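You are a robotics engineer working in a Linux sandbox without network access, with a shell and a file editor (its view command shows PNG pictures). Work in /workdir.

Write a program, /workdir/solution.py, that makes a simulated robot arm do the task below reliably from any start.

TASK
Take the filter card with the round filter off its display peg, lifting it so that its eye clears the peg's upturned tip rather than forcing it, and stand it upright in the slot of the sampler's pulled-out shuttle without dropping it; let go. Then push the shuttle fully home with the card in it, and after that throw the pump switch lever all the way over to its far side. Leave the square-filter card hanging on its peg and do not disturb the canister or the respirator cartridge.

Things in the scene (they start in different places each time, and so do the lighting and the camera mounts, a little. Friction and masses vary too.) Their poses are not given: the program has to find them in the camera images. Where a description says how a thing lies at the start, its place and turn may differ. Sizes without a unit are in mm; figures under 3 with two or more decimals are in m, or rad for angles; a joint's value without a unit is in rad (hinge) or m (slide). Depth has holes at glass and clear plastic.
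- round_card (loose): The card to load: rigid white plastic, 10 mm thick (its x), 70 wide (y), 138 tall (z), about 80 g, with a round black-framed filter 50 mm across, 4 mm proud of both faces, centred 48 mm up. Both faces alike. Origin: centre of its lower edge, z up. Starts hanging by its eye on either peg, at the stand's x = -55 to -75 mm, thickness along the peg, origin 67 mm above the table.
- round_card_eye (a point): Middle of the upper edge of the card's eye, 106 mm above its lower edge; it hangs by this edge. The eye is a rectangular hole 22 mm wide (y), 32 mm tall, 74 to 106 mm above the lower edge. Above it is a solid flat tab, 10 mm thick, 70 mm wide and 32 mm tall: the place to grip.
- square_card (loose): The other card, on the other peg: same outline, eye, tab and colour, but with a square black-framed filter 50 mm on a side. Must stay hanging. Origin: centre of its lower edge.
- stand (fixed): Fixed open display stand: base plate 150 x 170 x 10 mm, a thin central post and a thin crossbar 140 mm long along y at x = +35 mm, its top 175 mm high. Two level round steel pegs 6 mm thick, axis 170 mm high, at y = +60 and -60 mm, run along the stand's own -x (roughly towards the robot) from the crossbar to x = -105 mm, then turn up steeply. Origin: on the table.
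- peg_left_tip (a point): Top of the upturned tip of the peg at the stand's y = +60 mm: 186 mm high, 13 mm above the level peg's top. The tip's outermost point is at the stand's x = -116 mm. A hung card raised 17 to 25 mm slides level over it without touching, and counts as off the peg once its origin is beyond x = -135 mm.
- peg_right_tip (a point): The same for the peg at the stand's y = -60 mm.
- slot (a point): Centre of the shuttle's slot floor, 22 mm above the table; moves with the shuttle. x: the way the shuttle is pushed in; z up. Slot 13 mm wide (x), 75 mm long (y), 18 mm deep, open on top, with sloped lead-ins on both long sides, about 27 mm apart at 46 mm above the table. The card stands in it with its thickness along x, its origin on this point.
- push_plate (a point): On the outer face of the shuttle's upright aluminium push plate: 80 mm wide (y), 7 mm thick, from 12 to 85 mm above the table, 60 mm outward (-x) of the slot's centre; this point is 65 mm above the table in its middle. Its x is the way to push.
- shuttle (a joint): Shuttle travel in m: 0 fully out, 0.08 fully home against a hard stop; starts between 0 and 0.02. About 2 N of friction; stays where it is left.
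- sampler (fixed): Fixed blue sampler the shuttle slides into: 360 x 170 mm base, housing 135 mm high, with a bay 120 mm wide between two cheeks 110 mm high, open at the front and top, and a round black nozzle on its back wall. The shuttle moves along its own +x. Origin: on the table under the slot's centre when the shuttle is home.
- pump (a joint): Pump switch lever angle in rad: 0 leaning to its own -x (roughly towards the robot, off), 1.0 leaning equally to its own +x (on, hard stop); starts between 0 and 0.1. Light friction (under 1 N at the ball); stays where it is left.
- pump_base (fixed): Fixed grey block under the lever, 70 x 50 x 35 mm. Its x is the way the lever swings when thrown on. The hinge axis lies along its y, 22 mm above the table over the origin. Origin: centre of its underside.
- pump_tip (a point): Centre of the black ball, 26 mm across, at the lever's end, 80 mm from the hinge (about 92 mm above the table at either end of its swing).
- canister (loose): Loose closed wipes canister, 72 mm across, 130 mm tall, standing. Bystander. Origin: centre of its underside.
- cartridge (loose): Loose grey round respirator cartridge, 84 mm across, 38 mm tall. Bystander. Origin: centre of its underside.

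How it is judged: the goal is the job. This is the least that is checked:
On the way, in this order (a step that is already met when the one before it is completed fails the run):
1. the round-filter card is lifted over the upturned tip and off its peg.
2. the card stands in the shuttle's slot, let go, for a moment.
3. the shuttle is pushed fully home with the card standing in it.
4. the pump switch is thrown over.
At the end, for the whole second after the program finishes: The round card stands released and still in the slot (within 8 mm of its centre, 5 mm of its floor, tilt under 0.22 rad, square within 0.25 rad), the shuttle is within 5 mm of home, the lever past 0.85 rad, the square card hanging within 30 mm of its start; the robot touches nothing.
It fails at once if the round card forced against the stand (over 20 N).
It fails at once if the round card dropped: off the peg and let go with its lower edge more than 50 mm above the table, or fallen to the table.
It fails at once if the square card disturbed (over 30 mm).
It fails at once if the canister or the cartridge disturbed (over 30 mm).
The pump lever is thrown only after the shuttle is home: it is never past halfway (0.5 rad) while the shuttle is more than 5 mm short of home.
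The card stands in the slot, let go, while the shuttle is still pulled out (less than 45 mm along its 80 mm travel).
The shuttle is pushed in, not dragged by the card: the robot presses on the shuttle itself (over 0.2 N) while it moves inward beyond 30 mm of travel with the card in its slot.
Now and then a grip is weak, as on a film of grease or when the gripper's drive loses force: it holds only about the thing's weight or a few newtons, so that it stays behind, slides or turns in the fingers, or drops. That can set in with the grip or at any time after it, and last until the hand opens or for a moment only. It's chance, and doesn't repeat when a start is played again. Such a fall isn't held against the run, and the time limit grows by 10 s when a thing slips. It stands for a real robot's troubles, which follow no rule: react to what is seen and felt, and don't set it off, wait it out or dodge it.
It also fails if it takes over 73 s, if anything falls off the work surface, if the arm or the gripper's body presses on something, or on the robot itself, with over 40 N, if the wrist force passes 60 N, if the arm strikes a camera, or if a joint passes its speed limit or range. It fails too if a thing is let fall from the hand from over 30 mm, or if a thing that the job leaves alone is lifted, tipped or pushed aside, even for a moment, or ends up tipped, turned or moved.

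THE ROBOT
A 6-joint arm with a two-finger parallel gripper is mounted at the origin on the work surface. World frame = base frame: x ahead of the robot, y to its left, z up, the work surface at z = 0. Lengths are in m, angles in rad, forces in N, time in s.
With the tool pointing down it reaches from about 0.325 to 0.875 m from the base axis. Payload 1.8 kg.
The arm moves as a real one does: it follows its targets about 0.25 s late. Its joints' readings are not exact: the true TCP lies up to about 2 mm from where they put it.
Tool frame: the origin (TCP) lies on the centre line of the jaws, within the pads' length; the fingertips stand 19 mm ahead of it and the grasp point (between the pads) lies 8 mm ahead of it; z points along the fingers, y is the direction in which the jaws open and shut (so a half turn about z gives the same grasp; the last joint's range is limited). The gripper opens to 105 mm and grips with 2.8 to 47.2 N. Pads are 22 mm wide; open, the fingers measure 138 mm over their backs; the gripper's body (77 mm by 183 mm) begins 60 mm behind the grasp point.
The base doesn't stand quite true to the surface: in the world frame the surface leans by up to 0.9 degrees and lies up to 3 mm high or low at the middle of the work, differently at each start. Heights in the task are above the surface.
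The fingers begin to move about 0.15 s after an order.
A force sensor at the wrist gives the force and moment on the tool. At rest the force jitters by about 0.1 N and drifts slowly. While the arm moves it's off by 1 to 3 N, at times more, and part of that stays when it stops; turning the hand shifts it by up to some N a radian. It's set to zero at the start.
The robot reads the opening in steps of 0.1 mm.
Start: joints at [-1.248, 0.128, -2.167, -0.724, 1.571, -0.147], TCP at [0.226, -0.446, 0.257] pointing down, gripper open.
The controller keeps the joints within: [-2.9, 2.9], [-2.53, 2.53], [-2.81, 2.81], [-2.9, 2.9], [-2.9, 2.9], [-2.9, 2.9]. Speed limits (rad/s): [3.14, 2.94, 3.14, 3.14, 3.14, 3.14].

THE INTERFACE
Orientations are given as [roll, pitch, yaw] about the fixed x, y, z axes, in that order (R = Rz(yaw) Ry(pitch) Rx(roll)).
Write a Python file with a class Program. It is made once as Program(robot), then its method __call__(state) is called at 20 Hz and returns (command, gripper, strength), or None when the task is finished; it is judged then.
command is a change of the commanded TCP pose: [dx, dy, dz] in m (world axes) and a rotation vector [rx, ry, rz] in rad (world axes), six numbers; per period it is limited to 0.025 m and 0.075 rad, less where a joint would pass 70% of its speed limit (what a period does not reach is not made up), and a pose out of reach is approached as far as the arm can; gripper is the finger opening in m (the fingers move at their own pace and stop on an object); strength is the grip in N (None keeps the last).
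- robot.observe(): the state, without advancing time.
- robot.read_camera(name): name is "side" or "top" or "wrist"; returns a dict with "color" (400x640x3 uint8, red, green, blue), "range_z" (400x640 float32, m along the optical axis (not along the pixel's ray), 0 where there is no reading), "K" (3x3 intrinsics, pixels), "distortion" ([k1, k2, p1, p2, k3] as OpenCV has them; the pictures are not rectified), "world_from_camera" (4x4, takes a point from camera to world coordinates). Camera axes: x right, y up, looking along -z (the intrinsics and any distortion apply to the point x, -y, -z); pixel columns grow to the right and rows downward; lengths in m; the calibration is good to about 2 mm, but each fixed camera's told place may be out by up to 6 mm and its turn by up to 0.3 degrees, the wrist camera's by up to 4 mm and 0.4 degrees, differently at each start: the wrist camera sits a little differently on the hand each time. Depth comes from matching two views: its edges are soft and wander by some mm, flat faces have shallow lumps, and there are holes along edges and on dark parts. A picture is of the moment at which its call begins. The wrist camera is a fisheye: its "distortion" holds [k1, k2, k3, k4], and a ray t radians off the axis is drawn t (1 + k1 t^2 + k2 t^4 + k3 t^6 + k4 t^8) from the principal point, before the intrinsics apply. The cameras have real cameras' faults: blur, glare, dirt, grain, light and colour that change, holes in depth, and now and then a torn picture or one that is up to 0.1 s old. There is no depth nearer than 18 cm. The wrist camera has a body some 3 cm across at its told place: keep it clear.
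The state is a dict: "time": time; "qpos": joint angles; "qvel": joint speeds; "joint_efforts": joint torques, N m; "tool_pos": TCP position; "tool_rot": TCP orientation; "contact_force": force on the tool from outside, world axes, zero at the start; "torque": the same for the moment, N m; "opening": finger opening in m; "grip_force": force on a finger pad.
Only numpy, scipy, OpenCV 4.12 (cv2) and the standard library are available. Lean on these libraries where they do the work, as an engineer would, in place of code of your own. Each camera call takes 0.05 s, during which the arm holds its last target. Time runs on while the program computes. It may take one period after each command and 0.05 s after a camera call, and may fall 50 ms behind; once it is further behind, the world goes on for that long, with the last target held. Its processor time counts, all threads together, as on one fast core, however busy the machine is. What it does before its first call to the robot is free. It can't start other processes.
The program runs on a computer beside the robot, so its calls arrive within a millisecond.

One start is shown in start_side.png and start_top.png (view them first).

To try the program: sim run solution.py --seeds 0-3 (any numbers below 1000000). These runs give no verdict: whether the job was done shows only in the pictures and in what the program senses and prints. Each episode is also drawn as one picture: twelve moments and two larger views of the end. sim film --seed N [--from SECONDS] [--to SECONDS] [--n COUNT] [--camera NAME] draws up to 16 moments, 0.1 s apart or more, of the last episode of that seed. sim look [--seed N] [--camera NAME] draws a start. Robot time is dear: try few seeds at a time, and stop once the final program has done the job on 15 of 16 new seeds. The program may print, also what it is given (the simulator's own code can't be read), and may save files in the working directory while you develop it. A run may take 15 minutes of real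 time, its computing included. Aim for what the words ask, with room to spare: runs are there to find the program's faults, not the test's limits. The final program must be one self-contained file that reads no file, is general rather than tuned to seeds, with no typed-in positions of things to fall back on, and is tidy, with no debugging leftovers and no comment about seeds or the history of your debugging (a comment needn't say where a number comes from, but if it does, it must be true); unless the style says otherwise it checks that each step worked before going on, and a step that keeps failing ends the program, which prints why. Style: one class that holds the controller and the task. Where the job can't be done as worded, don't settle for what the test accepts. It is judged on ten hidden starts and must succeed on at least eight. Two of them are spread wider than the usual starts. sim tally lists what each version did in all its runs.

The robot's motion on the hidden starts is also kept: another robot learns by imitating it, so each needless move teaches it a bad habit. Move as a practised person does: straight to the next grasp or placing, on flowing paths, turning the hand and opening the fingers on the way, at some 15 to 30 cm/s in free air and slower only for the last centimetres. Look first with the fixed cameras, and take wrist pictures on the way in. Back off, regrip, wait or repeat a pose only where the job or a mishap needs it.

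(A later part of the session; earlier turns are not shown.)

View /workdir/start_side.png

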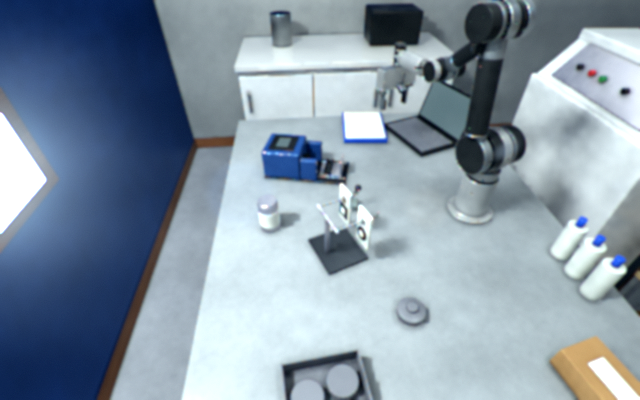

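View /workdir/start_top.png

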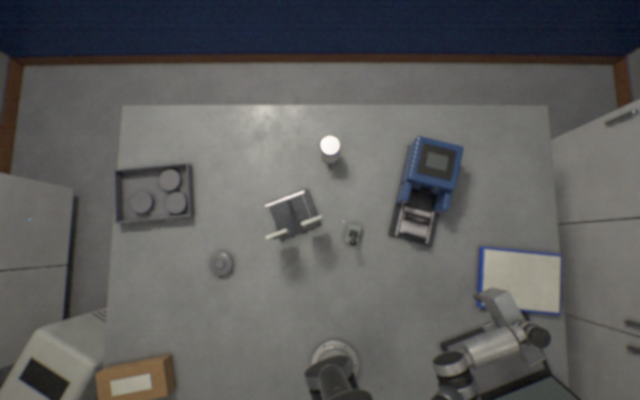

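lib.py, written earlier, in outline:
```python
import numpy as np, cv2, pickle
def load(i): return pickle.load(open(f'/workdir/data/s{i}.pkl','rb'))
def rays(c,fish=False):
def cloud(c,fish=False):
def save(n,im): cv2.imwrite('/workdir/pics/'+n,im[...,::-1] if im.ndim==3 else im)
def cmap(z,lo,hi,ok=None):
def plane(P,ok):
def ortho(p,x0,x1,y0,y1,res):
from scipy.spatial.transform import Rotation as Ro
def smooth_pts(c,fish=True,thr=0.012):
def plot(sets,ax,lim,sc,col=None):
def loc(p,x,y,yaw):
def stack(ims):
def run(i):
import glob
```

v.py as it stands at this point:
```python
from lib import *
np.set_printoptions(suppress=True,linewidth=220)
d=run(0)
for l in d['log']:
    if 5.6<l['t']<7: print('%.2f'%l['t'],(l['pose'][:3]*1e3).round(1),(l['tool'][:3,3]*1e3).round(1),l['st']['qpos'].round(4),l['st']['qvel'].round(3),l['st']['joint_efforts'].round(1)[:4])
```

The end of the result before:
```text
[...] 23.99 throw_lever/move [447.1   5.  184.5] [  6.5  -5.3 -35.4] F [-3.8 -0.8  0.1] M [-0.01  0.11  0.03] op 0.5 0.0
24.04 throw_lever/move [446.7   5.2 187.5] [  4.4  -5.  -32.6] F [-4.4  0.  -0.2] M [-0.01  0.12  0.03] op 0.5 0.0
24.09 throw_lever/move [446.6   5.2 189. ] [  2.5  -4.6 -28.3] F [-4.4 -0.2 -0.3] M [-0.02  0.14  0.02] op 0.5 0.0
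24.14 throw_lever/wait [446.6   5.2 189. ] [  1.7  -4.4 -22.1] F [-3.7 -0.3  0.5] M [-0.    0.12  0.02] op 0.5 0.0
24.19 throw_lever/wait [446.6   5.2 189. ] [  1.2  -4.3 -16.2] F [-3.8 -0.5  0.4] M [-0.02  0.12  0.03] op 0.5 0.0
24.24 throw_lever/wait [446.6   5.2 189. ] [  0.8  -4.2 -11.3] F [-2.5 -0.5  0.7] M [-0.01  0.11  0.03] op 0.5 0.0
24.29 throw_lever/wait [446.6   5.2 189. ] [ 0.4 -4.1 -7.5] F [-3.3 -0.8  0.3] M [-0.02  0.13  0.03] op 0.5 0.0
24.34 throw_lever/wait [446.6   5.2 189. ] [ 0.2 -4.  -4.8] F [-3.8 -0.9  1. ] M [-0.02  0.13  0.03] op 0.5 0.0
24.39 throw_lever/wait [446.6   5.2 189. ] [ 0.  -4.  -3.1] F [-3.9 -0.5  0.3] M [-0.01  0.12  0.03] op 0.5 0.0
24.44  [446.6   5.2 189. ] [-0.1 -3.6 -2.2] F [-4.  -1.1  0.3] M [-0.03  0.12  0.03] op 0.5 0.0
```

```bash
cd /workdir; cat > v.py <<'E'
from lib import *
d=run(0)
rows=[];pts=[]
S=[s for s in d['shots'] if s[2]=='wrist']
for t in (5.3,6.1,6.6,7.2,8.4,9.4,10.4,11.0):
    s=min(S,key=lambda s:abs(s[0]-t));c=s[3];x0,y0,x1,y1=270,150,350,260
    rows.append(np.hstack([cv2.resize(im[y0:y1,x0:x1],None,fx=6,fy=6,interpolation=0) for im in (c['color'],cmap(c['range_z'],0.17,0.33,c['range_z']>0))])[::1,::1][:480])
save('a.png',np.vstack([np.hstack(rows[i:i+2]) for i in (0,2,4,6)]))
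X=np.array([[0,.96217,.27245,.0755],[1,0,0,.0108],[0,.27245,-.96217,-.1341],[0,0,0,1]])
for s in S:
    if 6.8<s[0]<11.1:
        c=dict(s[3]);c['world_from_camera']=X;P=cloud(c,True)[c['range_z']>0];pts.append(P[(abs(P[:,1])<0.02)&(abs(P[:,0])<0.06)&(P[:,2]<0.16)])
print([len(p) for p in pts]);print(d['log'][-1]['held'])
save('b.png',np.hstack([plot(pts,(0,2),((-60,60),(0,160)),5),plot(pts,(1,2),((-30,30),(0,160)),5)]))
E
python3 v.py
```

View /workdir/pics/a.png

View /workdir/pics/b.png

```text
[173, 156, 155, 155, 141, 76, 145, 133, 140, 99, 138, 129, 137, 75, 118, 124, 103, 142, 129, 400]
[[ 0.00000000e+00  1.00000000e+00  0.00000000e+00 -4.53907619e-05]
 [ 1.00000000e+00  0.00000000e+00  0.00000000e+00  0.00000000e+00]
 [ 0.00000000e+00  0.00000000e+00 -1.00000000e+00  1.33497180e-01]
 [ 0.00000000e+00  0.00000000e+00  0.00000000e+00  1.00000000e+00]]
```

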